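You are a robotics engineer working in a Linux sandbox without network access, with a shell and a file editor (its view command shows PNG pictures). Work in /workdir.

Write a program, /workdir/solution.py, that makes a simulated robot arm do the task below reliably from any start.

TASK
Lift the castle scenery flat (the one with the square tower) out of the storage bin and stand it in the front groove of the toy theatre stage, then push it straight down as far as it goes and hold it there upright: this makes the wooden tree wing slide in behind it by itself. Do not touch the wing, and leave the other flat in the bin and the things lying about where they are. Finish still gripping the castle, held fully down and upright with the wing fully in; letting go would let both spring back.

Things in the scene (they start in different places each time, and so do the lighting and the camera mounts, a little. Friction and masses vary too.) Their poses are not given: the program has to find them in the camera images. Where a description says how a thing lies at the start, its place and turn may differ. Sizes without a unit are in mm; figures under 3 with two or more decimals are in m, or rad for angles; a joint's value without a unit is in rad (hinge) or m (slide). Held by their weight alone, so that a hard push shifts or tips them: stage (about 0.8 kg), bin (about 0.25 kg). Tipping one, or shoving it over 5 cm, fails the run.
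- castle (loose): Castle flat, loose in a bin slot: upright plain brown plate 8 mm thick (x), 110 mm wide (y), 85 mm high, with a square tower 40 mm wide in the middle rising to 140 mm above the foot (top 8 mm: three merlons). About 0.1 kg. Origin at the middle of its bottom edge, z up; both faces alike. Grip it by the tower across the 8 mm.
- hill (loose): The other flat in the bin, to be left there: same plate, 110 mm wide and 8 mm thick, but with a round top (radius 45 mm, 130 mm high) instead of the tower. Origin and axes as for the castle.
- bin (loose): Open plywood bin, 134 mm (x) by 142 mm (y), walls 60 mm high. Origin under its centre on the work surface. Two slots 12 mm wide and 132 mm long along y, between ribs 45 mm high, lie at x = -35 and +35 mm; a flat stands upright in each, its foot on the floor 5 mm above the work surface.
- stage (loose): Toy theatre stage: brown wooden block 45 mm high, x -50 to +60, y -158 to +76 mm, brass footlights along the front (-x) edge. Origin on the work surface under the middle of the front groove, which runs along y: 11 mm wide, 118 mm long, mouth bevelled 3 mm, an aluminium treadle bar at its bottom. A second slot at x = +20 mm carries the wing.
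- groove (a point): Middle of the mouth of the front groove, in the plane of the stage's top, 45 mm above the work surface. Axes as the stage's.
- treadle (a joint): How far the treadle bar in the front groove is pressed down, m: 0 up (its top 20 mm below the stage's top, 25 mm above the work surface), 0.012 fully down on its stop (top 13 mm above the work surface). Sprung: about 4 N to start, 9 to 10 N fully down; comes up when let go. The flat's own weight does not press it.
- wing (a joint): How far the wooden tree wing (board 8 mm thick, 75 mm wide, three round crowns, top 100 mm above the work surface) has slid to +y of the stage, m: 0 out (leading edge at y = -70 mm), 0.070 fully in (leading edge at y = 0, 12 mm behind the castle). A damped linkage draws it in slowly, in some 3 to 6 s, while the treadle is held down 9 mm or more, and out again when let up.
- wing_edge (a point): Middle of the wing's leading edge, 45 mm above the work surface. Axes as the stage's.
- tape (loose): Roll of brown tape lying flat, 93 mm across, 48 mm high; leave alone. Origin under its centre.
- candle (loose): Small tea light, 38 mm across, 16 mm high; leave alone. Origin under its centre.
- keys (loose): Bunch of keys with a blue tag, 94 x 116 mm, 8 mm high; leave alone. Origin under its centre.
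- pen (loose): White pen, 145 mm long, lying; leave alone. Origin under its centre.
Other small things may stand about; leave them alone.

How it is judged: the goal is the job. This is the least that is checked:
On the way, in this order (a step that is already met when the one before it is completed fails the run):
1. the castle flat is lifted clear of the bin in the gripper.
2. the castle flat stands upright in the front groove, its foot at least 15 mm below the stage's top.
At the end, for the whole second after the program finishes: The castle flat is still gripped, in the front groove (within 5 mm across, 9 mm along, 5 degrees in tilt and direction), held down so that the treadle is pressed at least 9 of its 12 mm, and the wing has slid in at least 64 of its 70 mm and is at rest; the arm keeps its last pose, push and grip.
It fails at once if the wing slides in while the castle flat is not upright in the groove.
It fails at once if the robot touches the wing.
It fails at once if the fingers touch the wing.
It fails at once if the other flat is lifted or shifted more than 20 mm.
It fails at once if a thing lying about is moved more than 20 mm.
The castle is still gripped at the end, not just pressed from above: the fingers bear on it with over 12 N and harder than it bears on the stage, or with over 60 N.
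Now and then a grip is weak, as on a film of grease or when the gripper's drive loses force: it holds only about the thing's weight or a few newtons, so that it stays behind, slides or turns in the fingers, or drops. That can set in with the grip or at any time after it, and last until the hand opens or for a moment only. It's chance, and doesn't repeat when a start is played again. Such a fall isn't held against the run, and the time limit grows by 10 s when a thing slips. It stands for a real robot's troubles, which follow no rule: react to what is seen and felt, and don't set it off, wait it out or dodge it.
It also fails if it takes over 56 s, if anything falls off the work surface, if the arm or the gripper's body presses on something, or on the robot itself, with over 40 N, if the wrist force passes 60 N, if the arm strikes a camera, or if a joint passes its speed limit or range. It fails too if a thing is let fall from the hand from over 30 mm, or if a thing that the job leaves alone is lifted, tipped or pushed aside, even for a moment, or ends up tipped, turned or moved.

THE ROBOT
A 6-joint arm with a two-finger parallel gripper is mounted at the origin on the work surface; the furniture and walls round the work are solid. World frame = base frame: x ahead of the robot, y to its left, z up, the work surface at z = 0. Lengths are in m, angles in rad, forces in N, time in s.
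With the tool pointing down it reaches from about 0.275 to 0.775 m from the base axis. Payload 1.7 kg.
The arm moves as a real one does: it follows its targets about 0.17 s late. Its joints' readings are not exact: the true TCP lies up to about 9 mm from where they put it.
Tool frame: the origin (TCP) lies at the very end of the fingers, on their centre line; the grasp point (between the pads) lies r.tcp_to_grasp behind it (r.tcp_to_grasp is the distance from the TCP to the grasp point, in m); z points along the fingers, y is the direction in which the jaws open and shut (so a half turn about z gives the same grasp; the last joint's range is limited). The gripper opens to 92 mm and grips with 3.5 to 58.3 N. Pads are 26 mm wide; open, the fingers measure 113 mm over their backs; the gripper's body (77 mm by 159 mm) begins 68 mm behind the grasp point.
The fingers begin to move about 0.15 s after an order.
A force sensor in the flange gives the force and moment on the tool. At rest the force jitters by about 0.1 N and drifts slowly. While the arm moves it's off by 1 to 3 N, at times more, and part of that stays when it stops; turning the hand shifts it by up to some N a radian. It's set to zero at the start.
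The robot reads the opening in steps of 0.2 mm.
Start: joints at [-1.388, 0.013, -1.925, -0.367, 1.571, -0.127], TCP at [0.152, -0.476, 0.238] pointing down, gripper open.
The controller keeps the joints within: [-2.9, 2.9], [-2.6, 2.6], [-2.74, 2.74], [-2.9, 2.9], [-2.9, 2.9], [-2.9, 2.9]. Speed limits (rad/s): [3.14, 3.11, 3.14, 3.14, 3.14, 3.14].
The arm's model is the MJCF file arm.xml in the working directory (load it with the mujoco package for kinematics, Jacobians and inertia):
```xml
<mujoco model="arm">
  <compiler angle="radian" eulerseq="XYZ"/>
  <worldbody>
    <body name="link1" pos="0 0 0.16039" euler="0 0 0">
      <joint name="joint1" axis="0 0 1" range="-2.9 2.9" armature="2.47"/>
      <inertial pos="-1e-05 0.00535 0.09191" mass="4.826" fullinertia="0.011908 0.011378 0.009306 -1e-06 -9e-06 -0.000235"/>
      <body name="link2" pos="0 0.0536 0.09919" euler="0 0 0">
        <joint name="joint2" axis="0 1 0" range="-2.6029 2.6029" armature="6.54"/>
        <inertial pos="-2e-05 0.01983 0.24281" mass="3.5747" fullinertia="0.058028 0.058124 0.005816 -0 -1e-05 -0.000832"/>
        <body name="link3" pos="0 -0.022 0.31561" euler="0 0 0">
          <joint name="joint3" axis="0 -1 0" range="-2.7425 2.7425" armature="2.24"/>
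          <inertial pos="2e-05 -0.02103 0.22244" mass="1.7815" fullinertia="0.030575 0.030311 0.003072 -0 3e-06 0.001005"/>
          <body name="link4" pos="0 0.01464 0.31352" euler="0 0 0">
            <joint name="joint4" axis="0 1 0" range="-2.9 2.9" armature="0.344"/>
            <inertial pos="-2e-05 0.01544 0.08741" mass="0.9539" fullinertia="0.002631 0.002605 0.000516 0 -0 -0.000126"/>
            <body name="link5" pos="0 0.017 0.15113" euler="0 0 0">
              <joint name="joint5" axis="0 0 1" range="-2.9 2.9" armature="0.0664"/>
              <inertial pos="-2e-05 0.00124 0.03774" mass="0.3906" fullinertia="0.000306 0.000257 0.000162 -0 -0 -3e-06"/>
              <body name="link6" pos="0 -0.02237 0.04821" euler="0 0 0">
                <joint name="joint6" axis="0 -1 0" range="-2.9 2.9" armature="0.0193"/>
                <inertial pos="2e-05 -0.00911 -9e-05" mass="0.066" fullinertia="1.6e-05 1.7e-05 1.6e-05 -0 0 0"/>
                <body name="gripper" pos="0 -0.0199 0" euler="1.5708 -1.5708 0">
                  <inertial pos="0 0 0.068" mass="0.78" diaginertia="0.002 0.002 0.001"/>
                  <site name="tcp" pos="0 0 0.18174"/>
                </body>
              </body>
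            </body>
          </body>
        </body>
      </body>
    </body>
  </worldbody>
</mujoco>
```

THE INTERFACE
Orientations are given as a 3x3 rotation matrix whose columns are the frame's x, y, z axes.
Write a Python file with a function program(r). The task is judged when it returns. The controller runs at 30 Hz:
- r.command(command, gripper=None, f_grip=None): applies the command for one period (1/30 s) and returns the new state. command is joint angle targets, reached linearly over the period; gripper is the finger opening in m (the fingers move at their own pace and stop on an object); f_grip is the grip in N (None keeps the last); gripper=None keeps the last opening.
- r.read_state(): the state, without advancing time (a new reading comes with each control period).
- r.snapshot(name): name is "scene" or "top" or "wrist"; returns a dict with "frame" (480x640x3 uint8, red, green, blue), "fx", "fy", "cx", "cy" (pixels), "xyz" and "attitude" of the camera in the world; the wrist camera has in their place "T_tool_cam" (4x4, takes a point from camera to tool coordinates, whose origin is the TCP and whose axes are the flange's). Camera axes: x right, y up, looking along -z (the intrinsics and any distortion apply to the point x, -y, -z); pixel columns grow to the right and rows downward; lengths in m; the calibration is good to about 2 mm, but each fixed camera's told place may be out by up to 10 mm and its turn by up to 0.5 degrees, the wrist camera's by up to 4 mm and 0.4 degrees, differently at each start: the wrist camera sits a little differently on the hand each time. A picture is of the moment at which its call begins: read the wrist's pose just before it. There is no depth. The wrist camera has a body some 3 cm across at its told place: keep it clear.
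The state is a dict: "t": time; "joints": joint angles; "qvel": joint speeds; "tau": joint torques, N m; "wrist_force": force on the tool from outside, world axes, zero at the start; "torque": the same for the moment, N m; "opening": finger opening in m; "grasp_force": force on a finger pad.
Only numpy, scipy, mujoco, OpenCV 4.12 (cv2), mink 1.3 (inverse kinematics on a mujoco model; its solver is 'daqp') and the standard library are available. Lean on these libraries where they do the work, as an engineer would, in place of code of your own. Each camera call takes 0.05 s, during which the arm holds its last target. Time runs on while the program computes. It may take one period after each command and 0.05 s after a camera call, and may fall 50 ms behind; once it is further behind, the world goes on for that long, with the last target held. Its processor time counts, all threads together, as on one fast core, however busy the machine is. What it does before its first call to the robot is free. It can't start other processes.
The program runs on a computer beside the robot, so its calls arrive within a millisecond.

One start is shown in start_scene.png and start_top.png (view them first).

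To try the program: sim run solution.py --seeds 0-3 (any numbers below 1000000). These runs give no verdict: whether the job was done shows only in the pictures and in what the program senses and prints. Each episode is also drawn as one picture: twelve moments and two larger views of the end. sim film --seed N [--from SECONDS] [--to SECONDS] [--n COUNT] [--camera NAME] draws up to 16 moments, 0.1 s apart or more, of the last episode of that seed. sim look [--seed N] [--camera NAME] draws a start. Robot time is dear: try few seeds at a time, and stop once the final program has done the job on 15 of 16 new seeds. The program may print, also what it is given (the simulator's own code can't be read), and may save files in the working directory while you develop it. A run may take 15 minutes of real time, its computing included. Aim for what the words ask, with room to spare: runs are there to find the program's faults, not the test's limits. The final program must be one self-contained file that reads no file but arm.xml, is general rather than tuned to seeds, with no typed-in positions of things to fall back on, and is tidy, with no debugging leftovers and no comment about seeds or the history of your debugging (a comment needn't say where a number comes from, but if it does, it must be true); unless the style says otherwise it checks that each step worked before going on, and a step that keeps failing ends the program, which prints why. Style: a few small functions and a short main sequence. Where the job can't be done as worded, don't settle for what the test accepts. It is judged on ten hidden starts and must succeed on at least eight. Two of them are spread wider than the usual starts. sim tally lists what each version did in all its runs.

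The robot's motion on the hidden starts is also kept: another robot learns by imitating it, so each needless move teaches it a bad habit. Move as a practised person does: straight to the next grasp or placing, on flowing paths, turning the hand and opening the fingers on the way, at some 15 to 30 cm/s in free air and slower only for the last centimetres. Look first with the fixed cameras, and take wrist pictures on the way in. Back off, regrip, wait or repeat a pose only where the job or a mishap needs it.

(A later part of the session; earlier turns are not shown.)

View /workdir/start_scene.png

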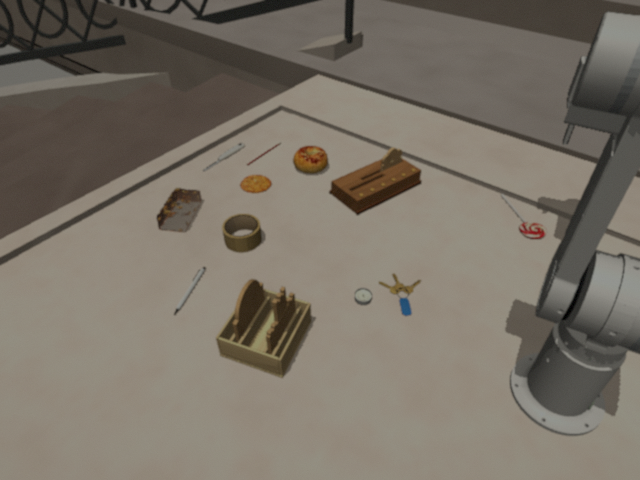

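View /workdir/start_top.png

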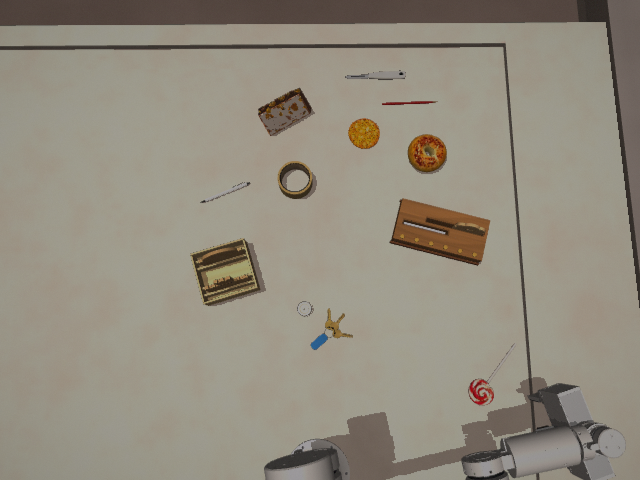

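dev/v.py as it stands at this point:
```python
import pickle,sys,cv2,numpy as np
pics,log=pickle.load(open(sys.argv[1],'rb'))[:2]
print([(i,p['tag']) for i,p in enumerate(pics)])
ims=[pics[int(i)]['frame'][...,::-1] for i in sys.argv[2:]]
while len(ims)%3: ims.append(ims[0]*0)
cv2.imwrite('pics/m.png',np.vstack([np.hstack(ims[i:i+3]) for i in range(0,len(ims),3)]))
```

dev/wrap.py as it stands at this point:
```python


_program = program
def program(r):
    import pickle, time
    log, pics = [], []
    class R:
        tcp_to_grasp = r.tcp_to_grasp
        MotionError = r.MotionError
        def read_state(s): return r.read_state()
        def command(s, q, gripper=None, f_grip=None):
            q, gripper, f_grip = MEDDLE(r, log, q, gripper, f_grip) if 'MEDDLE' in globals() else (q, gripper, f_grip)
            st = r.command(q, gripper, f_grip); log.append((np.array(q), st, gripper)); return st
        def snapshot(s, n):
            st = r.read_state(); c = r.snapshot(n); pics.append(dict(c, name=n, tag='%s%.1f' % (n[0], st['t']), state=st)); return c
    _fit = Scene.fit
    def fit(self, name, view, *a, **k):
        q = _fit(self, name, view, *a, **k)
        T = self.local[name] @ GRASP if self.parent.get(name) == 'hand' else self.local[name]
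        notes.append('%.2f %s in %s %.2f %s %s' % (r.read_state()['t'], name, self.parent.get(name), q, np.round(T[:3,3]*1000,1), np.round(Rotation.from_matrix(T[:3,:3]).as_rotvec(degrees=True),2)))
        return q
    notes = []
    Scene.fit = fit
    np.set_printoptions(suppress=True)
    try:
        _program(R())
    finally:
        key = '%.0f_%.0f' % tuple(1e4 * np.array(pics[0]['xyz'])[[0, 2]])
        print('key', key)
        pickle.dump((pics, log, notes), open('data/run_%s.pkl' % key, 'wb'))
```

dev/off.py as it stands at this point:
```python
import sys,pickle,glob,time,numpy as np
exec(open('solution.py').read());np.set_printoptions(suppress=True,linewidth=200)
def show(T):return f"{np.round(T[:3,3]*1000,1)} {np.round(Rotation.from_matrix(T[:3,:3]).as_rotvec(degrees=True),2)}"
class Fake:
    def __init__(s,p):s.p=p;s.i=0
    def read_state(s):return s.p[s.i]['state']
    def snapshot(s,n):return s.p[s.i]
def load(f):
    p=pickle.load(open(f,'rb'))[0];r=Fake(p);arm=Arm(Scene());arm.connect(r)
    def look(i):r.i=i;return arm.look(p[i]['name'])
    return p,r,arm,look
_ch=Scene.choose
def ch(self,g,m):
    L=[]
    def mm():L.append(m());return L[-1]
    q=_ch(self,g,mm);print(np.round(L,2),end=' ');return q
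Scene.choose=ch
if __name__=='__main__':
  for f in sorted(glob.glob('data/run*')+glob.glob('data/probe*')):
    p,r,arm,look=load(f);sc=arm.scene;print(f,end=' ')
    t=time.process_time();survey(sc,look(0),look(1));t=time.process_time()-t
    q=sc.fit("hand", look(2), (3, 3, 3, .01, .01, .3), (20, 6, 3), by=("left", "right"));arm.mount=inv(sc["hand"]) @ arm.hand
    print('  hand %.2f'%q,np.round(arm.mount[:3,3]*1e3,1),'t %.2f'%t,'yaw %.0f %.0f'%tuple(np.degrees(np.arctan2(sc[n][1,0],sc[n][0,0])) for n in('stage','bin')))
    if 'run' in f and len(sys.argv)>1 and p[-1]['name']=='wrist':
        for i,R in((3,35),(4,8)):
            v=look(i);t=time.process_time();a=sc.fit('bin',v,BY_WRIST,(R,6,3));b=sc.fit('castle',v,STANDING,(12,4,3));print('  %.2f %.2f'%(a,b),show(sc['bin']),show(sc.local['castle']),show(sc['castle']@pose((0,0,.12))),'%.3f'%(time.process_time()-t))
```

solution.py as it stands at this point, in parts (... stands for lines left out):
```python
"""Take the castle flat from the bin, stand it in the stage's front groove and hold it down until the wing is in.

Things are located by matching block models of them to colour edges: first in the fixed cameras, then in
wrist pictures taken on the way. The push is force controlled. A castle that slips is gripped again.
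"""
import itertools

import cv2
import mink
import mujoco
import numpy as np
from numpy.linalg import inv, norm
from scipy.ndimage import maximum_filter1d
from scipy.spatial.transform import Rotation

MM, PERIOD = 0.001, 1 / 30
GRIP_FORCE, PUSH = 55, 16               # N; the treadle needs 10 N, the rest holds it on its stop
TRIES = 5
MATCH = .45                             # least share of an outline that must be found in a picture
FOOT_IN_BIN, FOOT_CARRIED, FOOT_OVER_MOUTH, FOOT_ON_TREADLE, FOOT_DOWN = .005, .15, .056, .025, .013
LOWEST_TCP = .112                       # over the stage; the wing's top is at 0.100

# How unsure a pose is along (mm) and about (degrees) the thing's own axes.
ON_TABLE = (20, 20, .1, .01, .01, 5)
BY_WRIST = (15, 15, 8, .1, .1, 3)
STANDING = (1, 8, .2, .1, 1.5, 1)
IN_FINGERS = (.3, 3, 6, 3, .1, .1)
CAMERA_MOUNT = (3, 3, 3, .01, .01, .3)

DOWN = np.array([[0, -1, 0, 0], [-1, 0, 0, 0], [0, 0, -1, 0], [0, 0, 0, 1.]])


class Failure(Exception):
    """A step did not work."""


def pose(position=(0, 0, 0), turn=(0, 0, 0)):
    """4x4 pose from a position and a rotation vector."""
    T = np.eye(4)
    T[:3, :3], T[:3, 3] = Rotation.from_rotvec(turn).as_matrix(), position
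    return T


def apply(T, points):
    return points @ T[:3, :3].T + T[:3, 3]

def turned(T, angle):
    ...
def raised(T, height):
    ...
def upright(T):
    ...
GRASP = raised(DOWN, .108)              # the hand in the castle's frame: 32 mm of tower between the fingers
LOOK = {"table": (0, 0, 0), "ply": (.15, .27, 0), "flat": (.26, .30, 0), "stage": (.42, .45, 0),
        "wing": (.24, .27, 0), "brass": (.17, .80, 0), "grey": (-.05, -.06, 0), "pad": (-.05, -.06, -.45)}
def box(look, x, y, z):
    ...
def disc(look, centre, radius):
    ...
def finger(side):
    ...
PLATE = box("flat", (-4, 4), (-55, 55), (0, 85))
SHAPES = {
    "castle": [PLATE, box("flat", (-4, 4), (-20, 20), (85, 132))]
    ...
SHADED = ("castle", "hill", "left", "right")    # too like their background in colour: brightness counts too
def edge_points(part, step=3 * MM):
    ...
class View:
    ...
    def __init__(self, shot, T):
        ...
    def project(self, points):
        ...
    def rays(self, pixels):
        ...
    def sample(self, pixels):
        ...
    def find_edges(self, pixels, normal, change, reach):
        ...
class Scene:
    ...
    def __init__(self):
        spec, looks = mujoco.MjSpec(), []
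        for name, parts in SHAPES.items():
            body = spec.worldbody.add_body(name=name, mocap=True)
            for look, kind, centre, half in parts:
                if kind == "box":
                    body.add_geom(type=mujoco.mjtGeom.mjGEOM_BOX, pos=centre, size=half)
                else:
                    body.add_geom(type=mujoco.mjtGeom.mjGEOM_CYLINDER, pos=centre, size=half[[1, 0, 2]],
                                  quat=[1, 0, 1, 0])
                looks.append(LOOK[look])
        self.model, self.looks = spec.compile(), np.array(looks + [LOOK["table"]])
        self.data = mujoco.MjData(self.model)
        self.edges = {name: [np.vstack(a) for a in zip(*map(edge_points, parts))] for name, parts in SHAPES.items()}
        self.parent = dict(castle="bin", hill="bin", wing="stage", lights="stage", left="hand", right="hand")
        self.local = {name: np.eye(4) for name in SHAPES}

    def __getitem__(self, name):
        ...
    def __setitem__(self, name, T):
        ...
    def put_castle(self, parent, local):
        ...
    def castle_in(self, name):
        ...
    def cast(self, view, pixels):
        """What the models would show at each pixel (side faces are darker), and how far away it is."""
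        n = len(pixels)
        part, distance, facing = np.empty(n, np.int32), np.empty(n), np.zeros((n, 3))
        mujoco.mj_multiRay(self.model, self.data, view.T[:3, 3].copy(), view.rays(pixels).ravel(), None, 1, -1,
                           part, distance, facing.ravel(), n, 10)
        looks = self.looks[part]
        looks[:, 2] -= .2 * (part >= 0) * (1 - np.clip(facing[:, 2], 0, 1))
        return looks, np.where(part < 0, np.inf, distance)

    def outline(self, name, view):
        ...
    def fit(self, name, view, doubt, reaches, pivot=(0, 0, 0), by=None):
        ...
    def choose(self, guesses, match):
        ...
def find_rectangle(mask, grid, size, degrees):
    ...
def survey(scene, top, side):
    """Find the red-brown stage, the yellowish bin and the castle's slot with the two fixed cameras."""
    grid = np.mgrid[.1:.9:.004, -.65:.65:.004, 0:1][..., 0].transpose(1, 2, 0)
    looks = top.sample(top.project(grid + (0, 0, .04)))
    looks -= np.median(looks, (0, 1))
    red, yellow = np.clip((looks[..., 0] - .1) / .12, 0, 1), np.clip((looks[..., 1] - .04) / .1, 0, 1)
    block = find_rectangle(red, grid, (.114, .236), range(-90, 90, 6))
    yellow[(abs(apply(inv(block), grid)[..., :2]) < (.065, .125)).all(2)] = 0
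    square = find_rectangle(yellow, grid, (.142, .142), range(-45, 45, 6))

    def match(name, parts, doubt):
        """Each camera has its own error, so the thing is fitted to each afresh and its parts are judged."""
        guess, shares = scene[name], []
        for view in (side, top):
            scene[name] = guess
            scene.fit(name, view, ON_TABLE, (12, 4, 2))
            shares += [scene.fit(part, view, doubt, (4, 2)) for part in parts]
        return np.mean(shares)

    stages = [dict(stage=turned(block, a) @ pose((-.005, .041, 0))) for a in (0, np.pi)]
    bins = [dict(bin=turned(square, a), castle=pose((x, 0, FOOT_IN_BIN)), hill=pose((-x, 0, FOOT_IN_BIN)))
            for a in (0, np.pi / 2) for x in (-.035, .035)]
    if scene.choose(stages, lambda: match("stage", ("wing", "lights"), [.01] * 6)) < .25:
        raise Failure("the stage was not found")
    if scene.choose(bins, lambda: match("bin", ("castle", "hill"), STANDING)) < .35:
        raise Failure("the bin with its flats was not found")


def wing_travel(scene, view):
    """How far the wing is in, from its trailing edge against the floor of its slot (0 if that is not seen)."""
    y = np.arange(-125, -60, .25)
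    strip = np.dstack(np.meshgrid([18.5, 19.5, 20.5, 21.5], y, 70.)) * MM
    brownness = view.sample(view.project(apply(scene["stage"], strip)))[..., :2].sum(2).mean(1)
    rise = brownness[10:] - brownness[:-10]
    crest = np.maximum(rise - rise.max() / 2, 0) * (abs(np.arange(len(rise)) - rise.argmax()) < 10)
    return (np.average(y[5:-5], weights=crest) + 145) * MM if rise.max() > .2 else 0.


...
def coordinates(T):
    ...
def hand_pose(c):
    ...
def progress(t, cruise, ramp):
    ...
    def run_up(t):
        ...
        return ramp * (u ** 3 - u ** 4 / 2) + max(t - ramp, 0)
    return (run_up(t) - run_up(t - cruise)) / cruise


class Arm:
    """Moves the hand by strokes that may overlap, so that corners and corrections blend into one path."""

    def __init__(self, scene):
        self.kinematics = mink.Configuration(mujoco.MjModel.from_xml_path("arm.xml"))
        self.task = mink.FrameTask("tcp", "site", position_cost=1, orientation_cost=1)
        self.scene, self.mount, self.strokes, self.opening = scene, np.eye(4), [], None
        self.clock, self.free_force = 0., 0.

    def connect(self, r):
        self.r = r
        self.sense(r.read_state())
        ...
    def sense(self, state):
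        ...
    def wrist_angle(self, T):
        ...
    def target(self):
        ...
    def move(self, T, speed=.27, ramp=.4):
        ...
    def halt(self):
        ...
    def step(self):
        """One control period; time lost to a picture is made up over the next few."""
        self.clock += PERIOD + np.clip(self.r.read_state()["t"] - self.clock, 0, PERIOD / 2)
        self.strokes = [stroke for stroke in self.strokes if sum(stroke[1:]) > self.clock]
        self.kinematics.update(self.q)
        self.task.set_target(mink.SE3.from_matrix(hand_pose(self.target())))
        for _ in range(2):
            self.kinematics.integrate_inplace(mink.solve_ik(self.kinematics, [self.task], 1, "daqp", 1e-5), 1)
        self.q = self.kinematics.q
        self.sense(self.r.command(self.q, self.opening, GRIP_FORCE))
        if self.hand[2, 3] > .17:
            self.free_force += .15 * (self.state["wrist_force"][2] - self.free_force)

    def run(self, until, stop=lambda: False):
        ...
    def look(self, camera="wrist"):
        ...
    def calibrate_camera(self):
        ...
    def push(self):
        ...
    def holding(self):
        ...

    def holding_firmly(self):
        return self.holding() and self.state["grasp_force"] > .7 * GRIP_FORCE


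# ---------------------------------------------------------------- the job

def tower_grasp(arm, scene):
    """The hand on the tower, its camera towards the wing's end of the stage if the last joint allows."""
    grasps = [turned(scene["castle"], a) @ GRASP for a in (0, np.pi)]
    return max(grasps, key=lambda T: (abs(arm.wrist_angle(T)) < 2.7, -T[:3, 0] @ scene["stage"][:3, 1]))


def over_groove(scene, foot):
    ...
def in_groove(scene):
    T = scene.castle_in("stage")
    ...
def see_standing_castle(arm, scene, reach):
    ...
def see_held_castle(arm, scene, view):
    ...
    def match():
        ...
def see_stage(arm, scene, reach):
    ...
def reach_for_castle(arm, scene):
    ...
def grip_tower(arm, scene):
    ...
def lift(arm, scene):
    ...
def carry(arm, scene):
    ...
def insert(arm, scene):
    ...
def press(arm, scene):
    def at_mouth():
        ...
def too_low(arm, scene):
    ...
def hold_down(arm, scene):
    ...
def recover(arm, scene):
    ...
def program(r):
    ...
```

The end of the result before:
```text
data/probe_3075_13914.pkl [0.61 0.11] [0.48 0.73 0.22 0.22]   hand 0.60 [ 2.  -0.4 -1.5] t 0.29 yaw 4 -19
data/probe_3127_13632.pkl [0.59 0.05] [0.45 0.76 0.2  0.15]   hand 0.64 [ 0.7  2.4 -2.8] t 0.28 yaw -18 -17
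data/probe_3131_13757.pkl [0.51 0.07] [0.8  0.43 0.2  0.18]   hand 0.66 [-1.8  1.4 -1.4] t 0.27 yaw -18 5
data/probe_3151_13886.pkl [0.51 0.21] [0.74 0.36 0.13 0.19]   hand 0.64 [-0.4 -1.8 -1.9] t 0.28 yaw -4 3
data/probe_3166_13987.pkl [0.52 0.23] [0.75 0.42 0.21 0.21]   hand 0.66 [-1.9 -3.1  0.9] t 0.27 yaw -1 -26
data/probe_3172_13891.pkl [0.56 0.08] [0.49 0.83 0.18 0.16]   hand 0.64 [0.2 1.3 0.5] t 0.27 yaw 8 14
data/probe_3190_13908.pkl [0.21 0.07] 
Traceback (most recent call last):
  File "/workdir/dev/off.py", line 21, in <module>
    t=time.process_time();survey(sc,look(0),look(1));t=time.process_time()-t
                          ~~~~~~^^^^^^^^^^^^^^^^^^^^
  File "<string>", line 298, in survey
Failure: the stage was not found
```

```bash
cd /workdir; sed -i 's/looks\[:, 2\] -= .2 \* (part >= 0) \*/looks[:, 2] -= .2 * (looks[:, 0] > 0) */; s/(side faces are darker)/(wood is darker on its sides)/' solution.py
cat > dev/t3.py <<'E'
import sys;sys.path.insert(0,'dev')
from off import *
_f=Scene.fit
def fit(s,n,*a,**k):
    q=_f(s,n,*a,**k);print(n,round(q,2),end=' ');return q
Scene.fit=fit
p,r,arm,look=load('data/probe_3190_13908.pkl');sc=arm.scene
try:survey(sc,look(0),look(1))
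except Failure as e:print(e)
def draw(sc,v,f,names,z=5):
    im=cv2.resize(f[...,::-1],None,fx=z,fy=z,interpolation=cv2.INTER_CUBIC)
    for n,col in zip(names,[(0,255,0),(0,0,255),(255,0,0),(255,255,0),(255,0,255)]):
        for u in v.project(sc.outline(n,v)[0]): cv2.circle(im,tuple(np.round((u+.5)*z-.5).astype(int)),1,col,-1)
    x,y=(v.project(apply(sc['stage'],np.array([0,-.04,.04])))*z).astype(int);return im[y-350:y+350,x-400:x+400]
o=[]
for i in(0,1):
    v=look(i);sc.fit('stage',v,ON_TABLE,(12,4,2));o.append(draw(sc,v,p[i]['frame'],['stage','wing','lights']))
cv2.imwrite('pics/m.png',np.hstack(o))
E
python dev/t3.py
```

View /workdir/pics/m.png

```text
stage 0.53 wing 0.07 lights 0.03 stage 0.78 wing 0.41 lights 0.32 stage 0.41 wing 0.0 lights 0.09 stage 0.52 wing 0.21 lights 0.0 [0.21 0.07] the stage was not found
stage 0.78 stage 0.52
```

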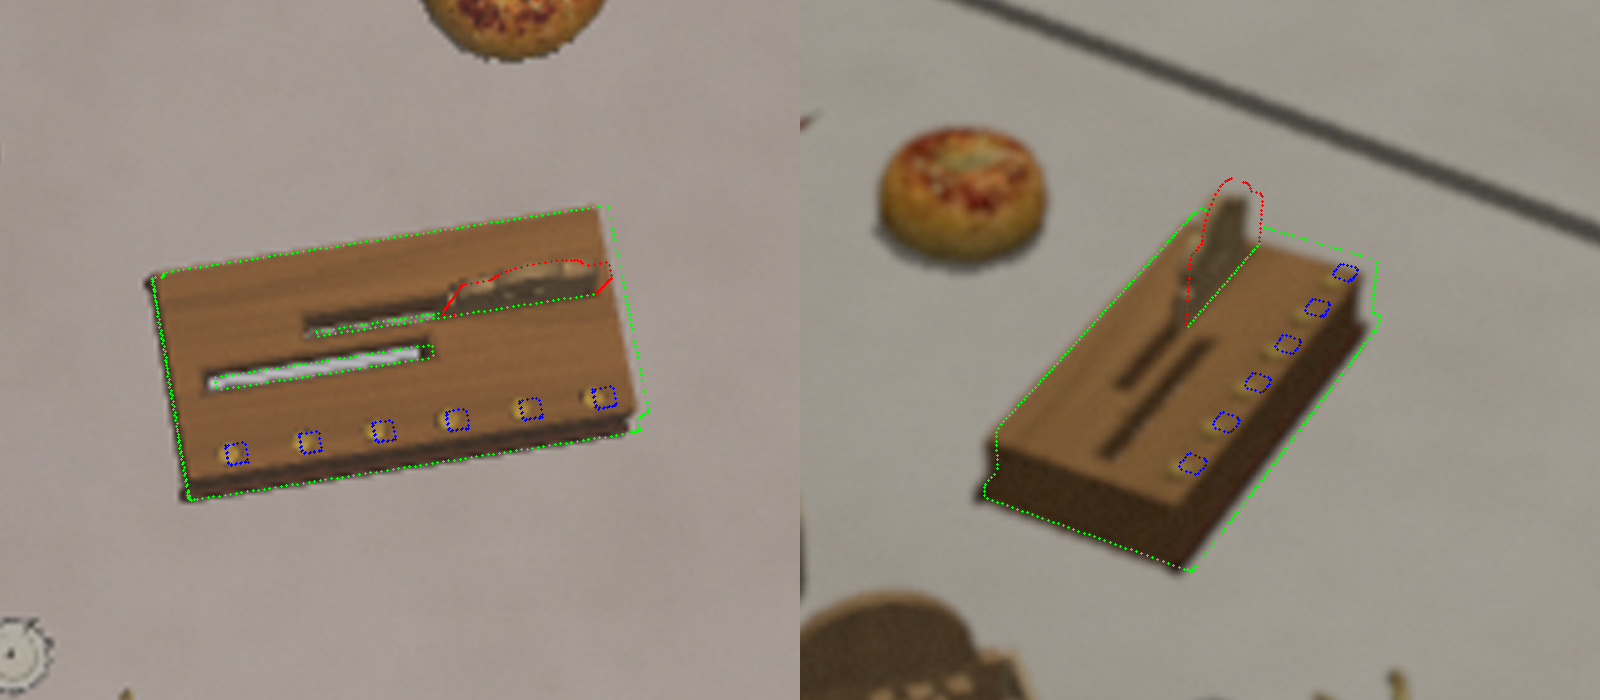

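```bash
cd /workdir; sed -i 's/("wing", "lights"), \[.01\] \* 6)/("wing", "lights"), (3, 3, 1, .1, .1, .1))/; s/scene.fit(part, view, doubt, (4, 2))/scene.fit(part, view, doubt, (5, 2))/' solution.py; python dev/off.py v
for s in $(seq 100 199); do f=$(sim look --seed $s --camera top | awk '{print $2}'); mv $f data/look/top_$s.png; done
cat > dev/t4.py <<'E'
import sys;sys.path.insert(0,'dev')
from off import *
p,r,arm,look=load('data/probe_3320_13958.pkl');res=[];o=[]
for s in range(100,200):
    p[0]['frame']=cv2.imread(f'data/look/top_{s}.png')[...,::-1].copy();top=look(0)
    grid = np.mgrid[.1:.9:.004, -.65:.65:.004, 0:1][..., 0].transpose(1, 2, 0)
    looks = top.sample(top.project(grid + (0, 0, .04)));looks -= np.median(looks, (0, 1))
    red, yellow = np.clip((looks[..., 0] - .1) / .12, 0, 1), np.clip((looks[..., 1] - .04) / .1, 0, 1)
    block = find_rectangle(red, grid, (.114, .236), range(-90, 90, 6))
    m=(abs(apply(inv(block), grid)[..., :2]) < (.05, .11)).all(2);a=np.median(looks[m],0)
    yellow[(abs(apply(inv(block), grid)[..., :2]) < (.065, .125)).all(2)] = 0
    square = find_rectangle(yellow, grid, (.142, .142), range(-45, 45, 6))
    b=np.median(looks[(abs(apply(inv(square), grid)[..., :2]) < (.06, .06)).all(2)],0)
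    res.append([*a[:2],*b[:2],*block[:2,3],np.arctan2(block[1,0],block[0,0]),*square[:2,3],np.arctan2(square[1,0],square[0,0]),norm(block[:2,3]),norm(square[:2,3])])
    im=p[0]['frame'][...,::-1].copy()
    for T,h in((block,(.055,.117)),(square,(.07,.07))):cv2.polylines(im,[top.project(apply(T,np.array([[1,1,1],[1,-1,1],[-1,-1,1],[-1,1,1]])*[*h,.04])).astype(int)],True,(0,255,0),2)
    o.append(cv2.resize(im[120:380,130:520],(195,130),interpolation=cv2.INTER_AREA))
res=np.array(res);print(np.round(np.percentile(res,[0,5,50,95,100],axis=0),2))
cv2.imwrite('pics/m.png',np.vstack([np.hstack(o[i:i+10]) for i in range(0,100,10)]))
E
python dev/t4.py
```

View /workdir/pics/m.png

```text
data/probe_3075_13914.pkl [0.87 0.31] [0.47 0.73 0.23 0.23]   hand 0.79 [ 2.  -0.4 -2.3] t 0.29 yaw 4 -19
data/probe_3127_13632.pkl [0.81 0.12] [0.46 0.76 0.2  0.16]   hand 0.84 [ 0.6  2.3 -3.2] t 0.28 yaw -18 -17
data/probe_3131_13757.pkl [0.76 0.13] [0.8  0.46 0.2  0.18]   hand 0.87 [-1.8  1.4 -1.5] t 0.28 yaw -18 5
data/probe_3151_13886.pkl [0.67 0.27] [0.74 0.38 0.13 0.18]   hand 0.84 [-0.5 -1.9 -2.1] t 0.28 yaw -4 3
data/probe_3166_13987.pkl [0.89 0.29] [0.75 0.39 0.22 0.23]   hand 0.91 [-2.  -3.2  0.8] t 0.28 yaw -1 -26
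data/probe_3172_13891.pkl [0.8  0.26] [0.49 0.82 0.17 0.18]   hand 0.90 [ 0.2  1.3 -0.1] t 0.28 yaw 8 14
data/probe_3190_13908.pkl [0.75 0.26] [0.71 0.47 0.22 0.2 ]   hand 0.83 [3.3 0.4 0.7] t 0.28 yaw 8 -37
data/probe_3212_13860.pkl [0.76 0.26] [0.83 0.46 0.2  0.21]   hand 0.85 [-2.  -0.3  3.1] t 0.28 yaw 13 3
data/probe_3244_13908.pkl [0.7  0.19] [0.47 0.75 0.08 0.12]   hand 0.74 [ 1.8  2.2 -0.3] t 0.29 yaw -5 -0
data/probe_3264_14004.pkl [0.85 0.14] [0.73 0.44 0.16 0.2 ]   hand 0.80 [ 1.1 -0.7  2.9] t 0.28 yaw -16 -8
data/probe_3275_13721.pkl [0.83 0.29] [0.75 0.43 0.19 0.2 ]   hand 0.81 [ 1.9 -1.   0.5] t 0.27 yaw 5 12
data/probe_3320_13958.pkl [0.87 0.21] [0.48 0.84 0.25 0.2 ]   hand 0.84 [-1.5 -2.1 -0.2] t 0.27 yaw -8 -19
data/probe_3337_14090.pkl [0.85 0.25] [0.81 0.61 0.21 0.21]   hand 0.87 [-0.3 -2.7 -1.1] t 0.26 yaw -7 -33
data/probe_3379_13966.pkl [0.85 0.21] [0.54 0.85 0.22 0.19]   hand 0.82 [-0.1  0.2  1.4] t 0.26 yaw -7 15
data/probe_3386_13917.pkl [0.86 0.33] [0.42 0.71 0.12 0.17]   hand 0.82 [ 2.3 -1.2 -2.9] t 0.26 yaw 18 14
data/probe_3404_13779.pkl [0.79 0.33] [0.5  0.87 0.26 0.17]   hand 0.85 [-3.2  2.6 -1.4] t 0.26 yaw 3 -22
data/probe_3405_13845.pkl [0.67 0.22] [0.42 0.69 0.19 0.22]   hand 0.84 [2.3 1.2 0.6] t 0.26 yaw 9 5
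data/probe_3426_14110.pkl [0.82 0.21] [0.52 0.8  0.24 0.19]   hand 0.83 [-1.4 -0.5  1. ] t 0.26 yaw -17 -46
data/probe_3434_14085.pkl [0.87 0.32] [0.81 0.45 0.14 0.15]   hand 0.82 [ 1.2 -0.9 -1.3] t 0.26 yaw 6 23
data/probe_3446_13978.pkl [0.83 0.22] [0.84 0.47 0.22 0.19]   hand 0.81 [-3.5 -0.5 -1.2] t 0.27 yaw -10 6
data/probe_3452_13846.pkl [0.86 0.26] [0.82 0.49 0.21 0.14]   hand 0.81 [ 2.  -0.8  1.6] t 0.27 yaw -9 7
data/probe_3468_13997.pkl [0.86 0.35] [0.48 0.8  0.24 0.27]   hand 0.87 [-2.7 -0.3  0.9] t 0.27 yaw 14 -15
data/probe_3503_14004.pkl [0.77 0.18] [0.43 0.64 0.18 0.14]   hand 0.83 [-0.3 -0.6  1.3] t 0.27 yaw 1 18
data/probe_3508_13970.pkl [0.64 0.27] [0.47 0.73 0.15 0.2 ]   hand 0.87 [ 1.   0.6 -2.4] t 0.26 yaw 8 -16
data/run_3201_13980.pkl [0.81 0.18] [0.59 0.8  0.28 0.24]   hand 0.88 [-2.7 -1.3 -1.6] t 0.25 yaw -9 -12
  0.99 0.84 [393.4 266.    2. ] [ -0.01  -0.04 -11.76] [35.1  5.5  5. ] [-0.02 -0.51 -0.21] [427.8 264.5 127. ] [ -0.08  -0.55 -11.97] 0.015
  1.00 0.92 [393.2 265.    2.8] [ -0.01  -0.05 -11.78] [35.3  6.1  5. ] [ 0.01 -0.52 -0.06] [427.8 264.  127.8] [ -0.05  -0.57 -11.84] 0.012
data/run_3261_14017.pkl [0.77 0.14] [0.32 0.67 0.1  0.13]   hand 0.81 [ 0.1 -1.6  2.5] t 0.25 yaw -5 -2
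  0.99 0.95 [673.9 100.7   3.5] [-0.02 -0.01 -1.91] [35.9  6.2  5. ] [-0.01 -0.93  0.61] [708.1 105.8 128.5] [-0.04 -0.94 -1.29] 0.013
  1.00 0.90 [673.9  99.8   4.8] [-0.   -0.03 -1.84] [35.7  6.3  5. ] [-0.03 -0.79  0.45] [708.1 105.1 129.8] [-0.05 -0.82 -1.4 ] 0.012
data/run_3312_14053.pkl [0.78 0.22] [0.5  0.77 0.25 0.16]   hand 0.85 [ 3.  -0.9 -0.4] t 0.26 yaw -16 -17
  0.98 0.78 [565.2 303.4   3.5] [ -0.01  -0.05 -16.68] [35.7  1.8  5. ] [ 0.02 -0.67  0.05] [598.5 295.2 128.5] [ -0.09  -0.72 -16.63] 0.015
  1.00 0.87 [565.5 301.4   4.9] [  0.02  -0.08 -16.74] [35.4  2.5  4.9] [ 0.05 -0.49  0.11] [599.  293.8 129.8] [ -0.    -0.58 -16.63] 0.012
data/run_3414_13719.pkl [0.9  0.26] [0.82 0.51 0.13 0.16]   hand 0.83 [1.4 2.3 0.3] t 0.27 yaw 18 -9
data/run_3418_13697.pkl [0.76 0.16] [0.78 0.49 0.17 0.22]   hand 0.82 [0.1 0.7 1. ] t 0.25 yaw -11 -10
  0.98 0.83 [532.9 181.9   3.7] [-0.02  0.01 -9.8 ] [-34.8  -0.9   5. ] [ 0.03 -0.62  0.04] [497.2 187.1 128.7] [-0.04 -0.62 -9.76] 0.012
  1.00 0.84 [532.9 181.3   4. ] [ 0.04 -0.01 -9.91] [-34.8  -0.2   4.9] [ 0.07 -0.62  0.08] [497.3 187.1 129. ] [ 0.06 -0.64 -9.83] 0.013
data/run_3444_13668.pkl [0.84 0.1 ] [0.82 0.56 0.17 0.21]   hand 0.90 [-1.1 -0.4 -3.1] t 0.26 yaw -17 -13
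  0.97 0.87 [539.4 111.2   4.3] [ -0.02   0.   -12.46] [-34.7   0.5   5. ] [ 0.03 -0.74  0.32] [504.1 119.5 129.2] [ -0.07  -0.74 -12.14] 0.013
  0.98 0.89 [539.3 110.6   4.7] [ -0.    -0.01 -12.52] [-34.8   1.1   4.9] [ 0.12 -0.61  0.36] [504.3 119.3 129.6] [  0.05  -0.63 -12.16] 0.013
data/run_3460_13994.pkl [0.89 0.28] [0.45 0.79 0.2  0.16]   hand 0.83 [-0.1 -0.5  1.2] t 0.26 yaw 3 -9
  0.99 0.76 [547.5 116.8   3.4] [-0.   -0.04 -8.99] [35.1  1.7  5. ] [ 0.   -0.68  0.2 ] [580.9 113.1 128.4] [-0.05 -0.72 -8.79] 0.013
  1.00 0.63 [547.2 116.9   3.5] [-0.02 -0.05 -9.01] [35.2  1.3  5. ] [ 0.01 -0.62  0.17] [580.8 112.9 128.5] [-0.07 -0.67 -8.84] 0.014
data/run_3466_13796.pkl [0.85 0.22] [0.45 0.8  0.17 0.12]   hand 0.78 [ 2.2 -1.7  0.4] t 0.26 yaw -20 10
[[ 0.21  0.23  0.04  0.13  0.4  -0.32 -0.31  0.4   0.05 -0.79  0.43  0.45]
 [ 0.25  0.27  0.06  0.16  0.42 -0.29 -0.31  0.44  0.09 -0.58  0.45  0.48]
 [ 0.31  0.42  0.1   0.24  0.56 -0.19  0.    0.52  0.21 -0.05  0.59  0.57]
 [ 0.39  0.48  0.13  0.27  0.65 -0.09  0.31  0.63  0.34  0.48  0.66  0.68]
 [ 0.41  0.52  0.18  0.34  0.68 -0.07  0.31  0.64  0.37  0.68  0.69  0.7 ]]
```

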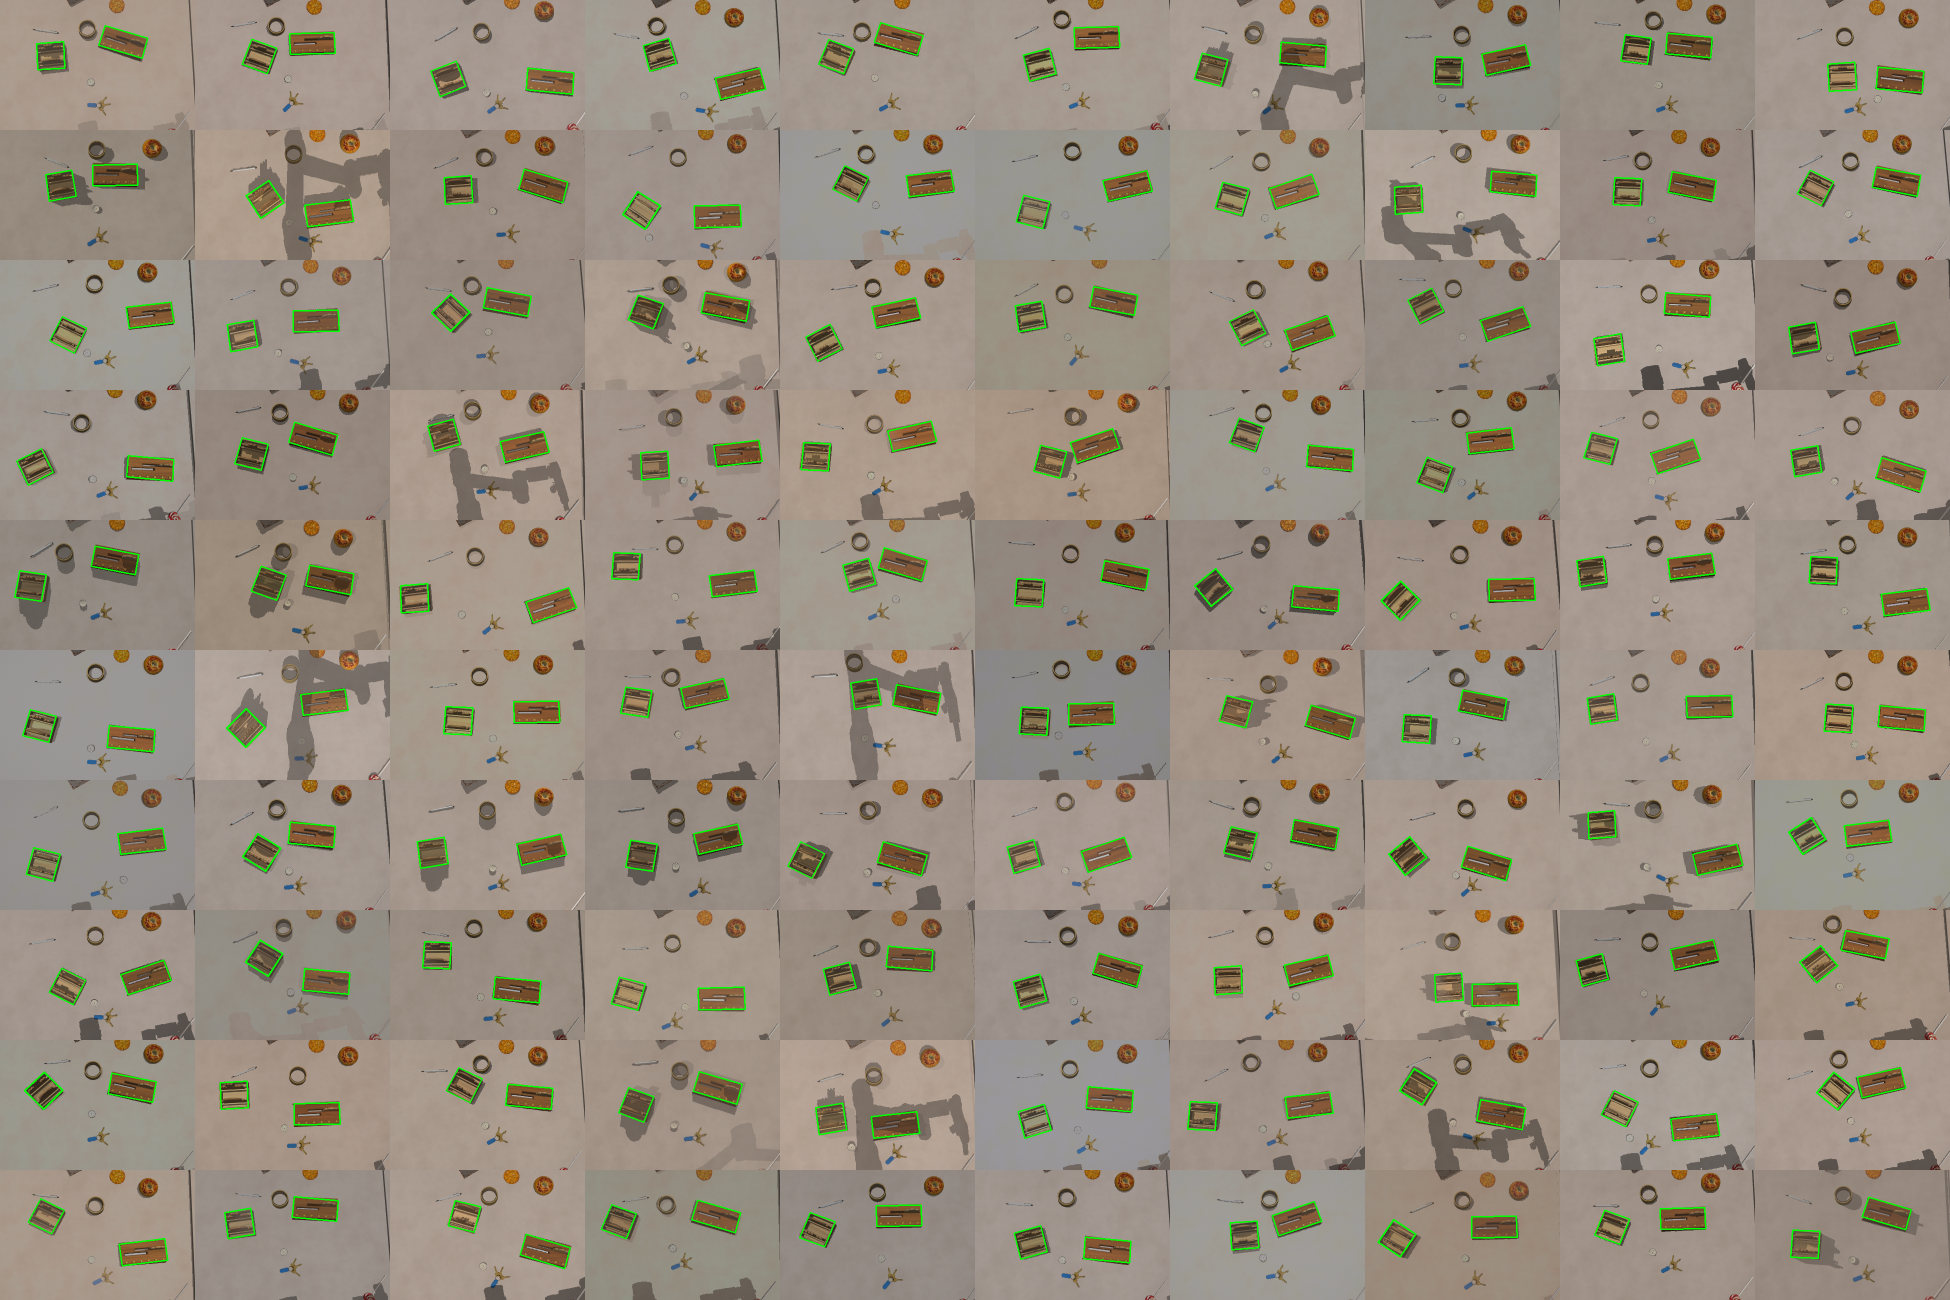

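```bash
cd /workdir; python - <<'E'
s=open('solution.py').read()
s=s[:s.index('def tower_grasp')]+'''def seat(scene):
    """The castle's pose in its parent if it stood upright in the middle of its slot or groove."""
    x, y, _ = scene.local["castle"][:3, 3]
    place = (np.sign(x) * SLOT, y, FOOT_IN_BIN) if scene.parent["castle"] == "bin" else (0, y, FOOT_ON_TREADLE)
    return pose(place, (0, 0, np.pi * (scene.local["castle"][0, 0] < 0)))


def tower_grasp(scene):
    return upright(scene[scene.parent["castle"]]) @ seat(scene) @ GRASP


def over_groove(scene, foot):
    """The hand pose that holds the castle upright in line with the groove, its foot at this height."""
    return raised(upright(scene["stage"]), foot) @ inv(scene.local["castle"])


def too_low(arm, scene):
    return arm.target()[2] - scene["stage"][2, 3] < LOWEST_TCP


def see_standing_castle(arm, scene, reach):
    """Update the standing castle and what it stands in; if it is not seen upright, try it leaning."""
    def match():
        return scene.fit("castle", view, STANDING, (12, 4, 3))
    view, leaning = arm.look(), [dict(castle=seat(scene) @ pose(turn=(0, a, 0))) for a in (-.1, -.05, 0, .05, .1)]
    if scene.fit(scene.parent["castle"], view, BY_WRIST, (reach, 6, 3)) < MATCH:
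        return False
    return match() > .6 or scene.choose(leaning, match) > MATCH


def see_held_castle(arm, scene, view):
    """Update how the castle sits in the fingers; if it is not seen as before, try it slid."""
    def match():
        return scene.fit("castle", view, IN_FINGERS, (12, 5, 3), pivot=(0, 0, .12))
    slid = [dict(castle=inv(raised(GRASP, z))) for z in (-.02, -.01, 0, .01, .02)]
    return arm.holding() and (match() > .7 or scene.choose(slid, match) > MATCH)


def see_stage_and_castle(arm, scene, reach):
    view = arm.look()
    share = scene.fit("stage", view, BY_WRIST, (reach, 6, 3))
    require(see_held_castle(arm, scene, view), "the castle has left the hand")
    return share > MATCH


def reach_for_castle(arm, scene):
    """Swing over the castle and start down, the camera towards the wing's end if the last joint allows."""
    def ease(local):
        grasp = scene[scene.parent["castle"]] @ local @ GRASP
        return abs(arm.wrist_angle(grasp)) < 2.78, -grasp[:3, 0] @ scene["stage"][:3, 1]
    scene.local["castle"] = max((turned(seat(scene), a) for a in (0, np.pi)), key=ease)
    arm.opening = .045
    arm.run(arm.move(raised(tower_grasp(scene), .08)) - .2)
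    require(see_standing_castle(arm, scene, 35), "the castle is not standing where it was expected")
    arm.move(tower_grasp(scene), .13)
    arm.run(arm.clock + .35)


def grip_tower(arm, scene):
    require(see_standing_castle(arm, scene, 8), "the castle is not standing where it was expected")
    arm.run(arm.move(tower_grasp(scene), .1, .3) - .05)
    arm.opening = 0
    require(arm.run(arm.clock + .9, arm.holding_firmly), "no firm grip on the tower")
    scene.taken_from = scene.parent["castle"], seat(scene)
    scene.put_castle("hand", inv(GRASP))


def lift(arm, scene):
    """Draw the castle up out of its slot, checking early that it comes along."""
    end = arm.move(raised(hand_pose(arm.goal), FOOT_CARRIED - FOOT_IN_BIN), .22, .6)
    arm.run(arm.clock + .55)
    seen = see_held_castle(arm, scene, arm.look())
    slide = norm((scene.local["castle"] @ GRASP)[:3, 3])
    require(seen and slide < 7 * MM and arm.holding_firmly(), "the castle slipped as it was lifted")
    require(not arm.run(end - .5, lambda: not arm.holding()), "the castle has left the hand")


def carry(arm, scene):
    """Swing the castle over the groove and start down."""
    end = arm.move(over_groove(scene, FOOT_CARRIED))
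    require(not arm.run(end - .4, lambda: not arm.holding()), "the castle has left the hand")
    see_stage_and_castle(arm, scene, 35)
    arm.run(arm.move(over_groove(scene, FOOT_OVER_MOUTH), .17) - .35)


def line_up(arm, scene):
    require(see_stage_and_castle(arm, scene, 8), "the stage is not where it was expected")
    arm.run(arm.move(over_groove(scene, FOOT_OVER_MOUTH), ramp=.3) - .15)
    arm.free_force = np.mean(arm.forces)


def press(arm, scene):
    """Lower the castle through the groove's mouth and on to the treadle's stop."""
    def at_mouth():
        return scene.castle_in("stage")[2, 3] > FOOT_ON_TREADLE + .005
    end = arm.move(over_groove(scene, FOOT_DOWN - .002), .045, .3)
    arm.run(end, lambda: arm.push() > (9 if at_mouth() else PUSH) or too_low(arm, scene))
    arm.halt()
    require(not at_mouth(), "the castle's foot caught on the groove's mouth")


def hold_down(arm, scene):
    """Keep up the push until the wing is seen fully in and at rest."""
    deadline, before, travel = arm.state["t"] + 9, 0., 0.
    while travel < .067 or abs(travel - before) > .5 * MM or arm.push() < PUSH - 3:
        require(arm.state["t"] < deadline, "the wing did not come in")
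        for _ in range(10):
            arm.goal[2] -= np.clip(PUSH - arm.push(), -10, 10) * .7 * MM * PERIOD
            arm.step()
            require(arm.holding_firmly() and not too_low(arm, scene), "the castle slipped under the push")
        view = arm.look()
        scene.fit("stage", view, (1, 1, .1, .1, .1, .5), (5, 3))
        before, travel = travel, wing_travel(scene, view)
    seen, T = see_held_castle(arm, scene, view), scene.castle_in("stage")
    require(seen and (abs(T[:2, 3]) < (.004, .008)).all() and min(T[0, 0], T[2, 2]) > np.cos(np.radians(4)),
            "the castle is askew in the groove")


JOB = [reach_for_castle, grip_tower, lift, carry, line_up, press, hold_down]


def recover(arm, scene):
    """After a failed step, bring castle and hand to a known state; returns the steps that remain."""
    arm.halt()
    arm.run(arm.clock + .2)
    if scene.parent["castle"] == "hand":
        held = see_held_castle(arm, scene, arm.look())
        x, y, foot = scene.castle_in("stage")[:3, 3]
        if np.hypot(x, y) > .1:
            parent, local = scene.taken_from
            if held:
                arm.run(arm.move(scene[parent] @ local @ inv(scene.local["castle"]), .1) + .1)
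            scene.put_castle(parent, local)
        elif held and foot > FOOT_ON_TREADLE + .01:
            arm.run(arm.move(over_groove(scene, FOOT_OVER_MOUTH + .005), .1))
            return JOB[4:]
        else:
            scene.put_castle("stage", pose((0, y, FOOT_ON_TREADLE)))
    in_groove = scene.parent["castle"] == "stage"
    steps = [grip_tower, press, hold_down] if in_groove else JOB[1:]
    if not arm.holding():
        return [reach_for_castle] + steps
    arm.opening = .024
    arm.run(arm.clock + .25)
    arm.run(arm.move(tower_grasp(scene), .1) + .1)
    return steps


def program(r):
    scene = Scene()
    arm = Arm(r, scene)
    if not survey(scene, arm.look("top"), arm.look("scene")):
        return print("Stopped: the stage and the bin with its flats were not both found.")
    arm.calibrate_camera()
    steps = JOB
    for tries_left in reversed(range(TRIES)):
        try:
            for step in steps:
                step(arm, scene)
            return print("Done: the castle is held down in the groove and the wing is in.")
        except Failure as why:
            print(f"{'Trying again' if tries_left else 'Stopped'} at {arm.state['t']:.1f} s: {why}.")
            if tries_left:
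                steps = recover(arm, scene)
'''
s=s.replace('''    """A step did not work."""
''','''    """A step did not work."""


def require(condition, why):
    if not condition:
        raise Failure(why)
''')
s=s.replace("LOWEST_TCP = .112 ","SLOT = .035                             # from the bin's centre\nLOWEST_TCP = .109 ").replace('for x in (-.035, .035)]','for x in (-SLOT, SLOT)]')
i=s.index('    if scene.choose(stages');j=s.index('def wing_travel')
s=s[:i]+'''    return (scene.choose(stages, lambda: match("stage", ("wing", "lights"), (3, 3, 1, .1, .1, .1))) > .3
            and scene.choose(bins, lambda: match("bin", ("castle", "hill"), STANDING)) > .3)


'''+s[j:]
s=s.replace('def __init__(self, scene):','def __init__(self, r, scene):').replace('''        self.scene, self.mount, self.strokes, self.opening = scene, np.eye(4), [], None
        self.clock, self.free_force = 0., 0.

    def connect(self, r):
        self.r = r
''','''        self.r, self.scene, self.mount = r, scene, np.eye(4)
        self.clock, self.strokes, self.opening = 0., [], None
        self.forces, self.free_force = collections.deque(maxlen=8), 0.
''').replace('''        if self.hand[2, 3] > .17:
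            self.free_force += .15 * (self.state["wrist_force"][2] - self.free_force)
''','''        self.forces.append(self.state["wrist_force"][2])
''').replace('import itertools','import collections\nimport itertools')
s=s.replace('''        self.local = {name: np.eye(4) for name in SHAPES}
''','''        self.local, self.taken_from = {name: np.eye(4) for name in SHAPES}, None
''')
open('solution.py','w').write(s)
E
sed -i 's/arm=Arm(Scene());arm.connect(r)/arm=Arm(r,Scene())/' dev/off.py
python - <<'E'
s=open('/workdir/dev/wrap.py').read()
s=s.replace("    finally:\n","""    finally:
        st=r.read_state(); print('end t %.1f Fz %.1f grasp %.1f open %.1f wing'%(st['t'],st['wrist_force'][2],st['grasp_force'],st['opening']*1e3), np.round(np.array(W[-3:])*1e3,1))
        print('shares', ' '.join(n.split()[1][0]+n.split()[4] for n in notes[36:48]))
""").replace("    notes = []\n","""    notes = []; W = []
    _w = wing_travel
    def w(*a): W.append(_w(*a)); return W[-1]
    globals()['wing_travel'] = w
""")
open('/workdir/dev/wrap.py','w').write(s)
E
cat solution.py dev/wrap.py > dev/run.py; sim run dev/run.py --seeds 20-29 | grep -v drawn
```

```text
seed 20: ran (13.56 s, 0.34 s of it while the program computed)
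  peaks (forces smoothed over 0.04 s; joint_speed as a share of its limit): {'wrist_N': 15.61, 'joint_speed': 0.26}
  printed:
    Done: the castle is held down in the groove and the wing is in.
    end t 12.2 Fz 15.2 grasp 55.1 open 7.7 wing [65.8 70.4 70.4]
    shares h0.83 b0.98 c0.79 b0.99 c0.74 c0.56 c0.28 c0.57 c0.56 c0.55 c0.44 s0.66
    key 3503_14004
seed 21: ran (14.24 s, 0.29 s of it while the program computed)
  peaks (forces smoothed over 0.04 s; joint_speed as a share of its limit): {'wrist_N': 15.48, 'joint_speed': 0.26}
  printed:
    Done: the castle is held down in the groove and the wing is in.
    end t 12.9 Fz 15.1 grasp 55.4 open 7.7 wing [69.9 70.8 70.8]
    shares h0.83 b0.99 c0.86 b0.99 c0.91 c0.93 s0.93 c0.94 s0.93 c0.94 s0.89 s0.82
    key 3426_14110
seed 22: ran (13.59 s, 0.24 s of it while the program computed)
  peaks (forces smoothed over 0.04 s; joint_speed as a share of its limit): {'wrist_N': 15.14, 'joint_speed': 0.25}
  printed:
    Done: the castle is held down in the groove and the wing is in.
    end t 12.3 Fz 14.9 grasp 55.2 open 7.7 wing [69.5 70.6 70.6]
    shares h0.83 b1.00 c0.82 b1.00 c0.91 c0.96 s0.97 c0.80 s0.99 c0.94 s0.81 s0.76
    key 3434_14085
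seed 23: ran (14.25 s, 0.23 s of it while the program computed)
  peaks (forces smoothed over 0.04 s; joint_speed as a share of its limit): {'wrist_N': 15.37, 'joint_speed': 0.23}
  printed:
    Done: the castle is held down in the groove and the wing is in.
    end t 12.9 Fz 13.7 grasp 55.2 open 7.5 wing [67.8 69.2 69.3]
    shares h0.80 b0.98 c0.89 b1.00 c0.89 c0.94 s0.76 c0.88 s0.98 c0.90 s0.81 s0.85
    key 3264_14004
seed 24: ran (15.14 s, 0.29 s of it while the program computed)
  peaks (forces smoothed over 0.04 s; joint_speed as a share of its limit): {'wrist_N': 14.97, 'joint_speed': 0.25}
  printed:
    Done: the castle is held down in the groove and the wing is in.
    end t 13.8 Fz 14.6 grasp 55.1 open 7.7 wing [70.6 71.3 71.3]
    shares h0.85 b0.99 c0.89 b0.99 c0.79 c0.93 s0.98 c0.84 s0.93 c0.75 s0.86 s0.86
    key 3404_13779
seed 25: ran (13.72 s, 0.31 s of it while the program computed)
  peaks (forces smoothed over 0.04 s; joint_speed as a share of its limit): {'wrist_N': 15.23, 'joint_speed': 0.24}
  printed:
    Done: the castle is held down in the groove and the wing is in.
    end t 12.4 Fz 15.1 grasp 55.1 open 7.7 wing [69.  70.5 70.5]
    shares h0.74 b0.98 c0.86 b0.99 c0.82 c0.69 c0.59 c0.67 c0.69 c0.69 c0.69 s0.98
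    key 3244_13908
seed 26: ran (13.88 s, 0.3 s of it while the program computed)
  peaks (forces smoothed over 0.04 s; joint_speed as a share of its limit): {'wrist_N': 15.04, 'joint_speed': 0.33}
  printed:
    Done: the castle is held down in the groove and the wing is in.
    end t 12.6 Fz 14.1 grasp 55.1 open 7.7 wing [68.1 68.8 68.7]
    shares h0.83 b0.87 c0.53 c0.32 c0.51 c0.53 c0.53 c0.30 b0.99 c0.90 c0.92 s0.62
    key 3190_13908
seed 27: ran (14.59 s, 0.24 s of it while the program computed)
  peaks (forces smoothed over 0.04 s; joint_speed as a share of its limit): {'wrist_N': 17.5, 'joint_speed': 0.25}
  printed:
    Done: the castle is held down in the groove and the wing is in.
    end t 13.3 Fz 16.2 grasp 55.3 open 7.7 wing [69.9 70.9 70.8]
    shares h0.86 b0.98 c0.86 b1.00 c0.88 c0.94 s0.98 c0.90 s0.96 c0.93 s0.93 s0.91
    key 3337_14090
seed 28: ran (14.3 s, 0.28 s of it while the program computed)
  peaks (forces smoothed over 0.04 s; joint_speed as a share of its limit): {'wrist_N': 15.89, 'joint_speed': 0.23}
  printed:
    Done: the castle is held down in the groove and the wing is in.
    end t 13.0 Fz 15.8 grasp 55.2 open 7.7 wing [69.8 70.7 70.7]
    shares h0.87 b0.99 c0.88 b0.98 c0.89 c0.84 s0.77 c0.92 s1.00 c0.69 c0.73 c0.73
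    key 3131_13757
seed 29: ran (13.27 s, 0.29 s of it while the program computed)
  peaks (forces smoothed over 0.04 s; joint_speed as a share of its limit): {'wrist_N': 20.67, 'joint_speed': 0.27}
  printed:
    Done: the castle is held down in the groove and the wing is in.
    end t 12.0 Fz 20.5 grasp 55.1 open 7.7 wing [67.6 68.2 68.2]
    shares h0.81 b0.92 c0.75 b1.00 c0.93 c0.94 s0.76 c0.91 s0.99 c0.81 s0.69 s0.70
    key 3452_13846
10 run
```

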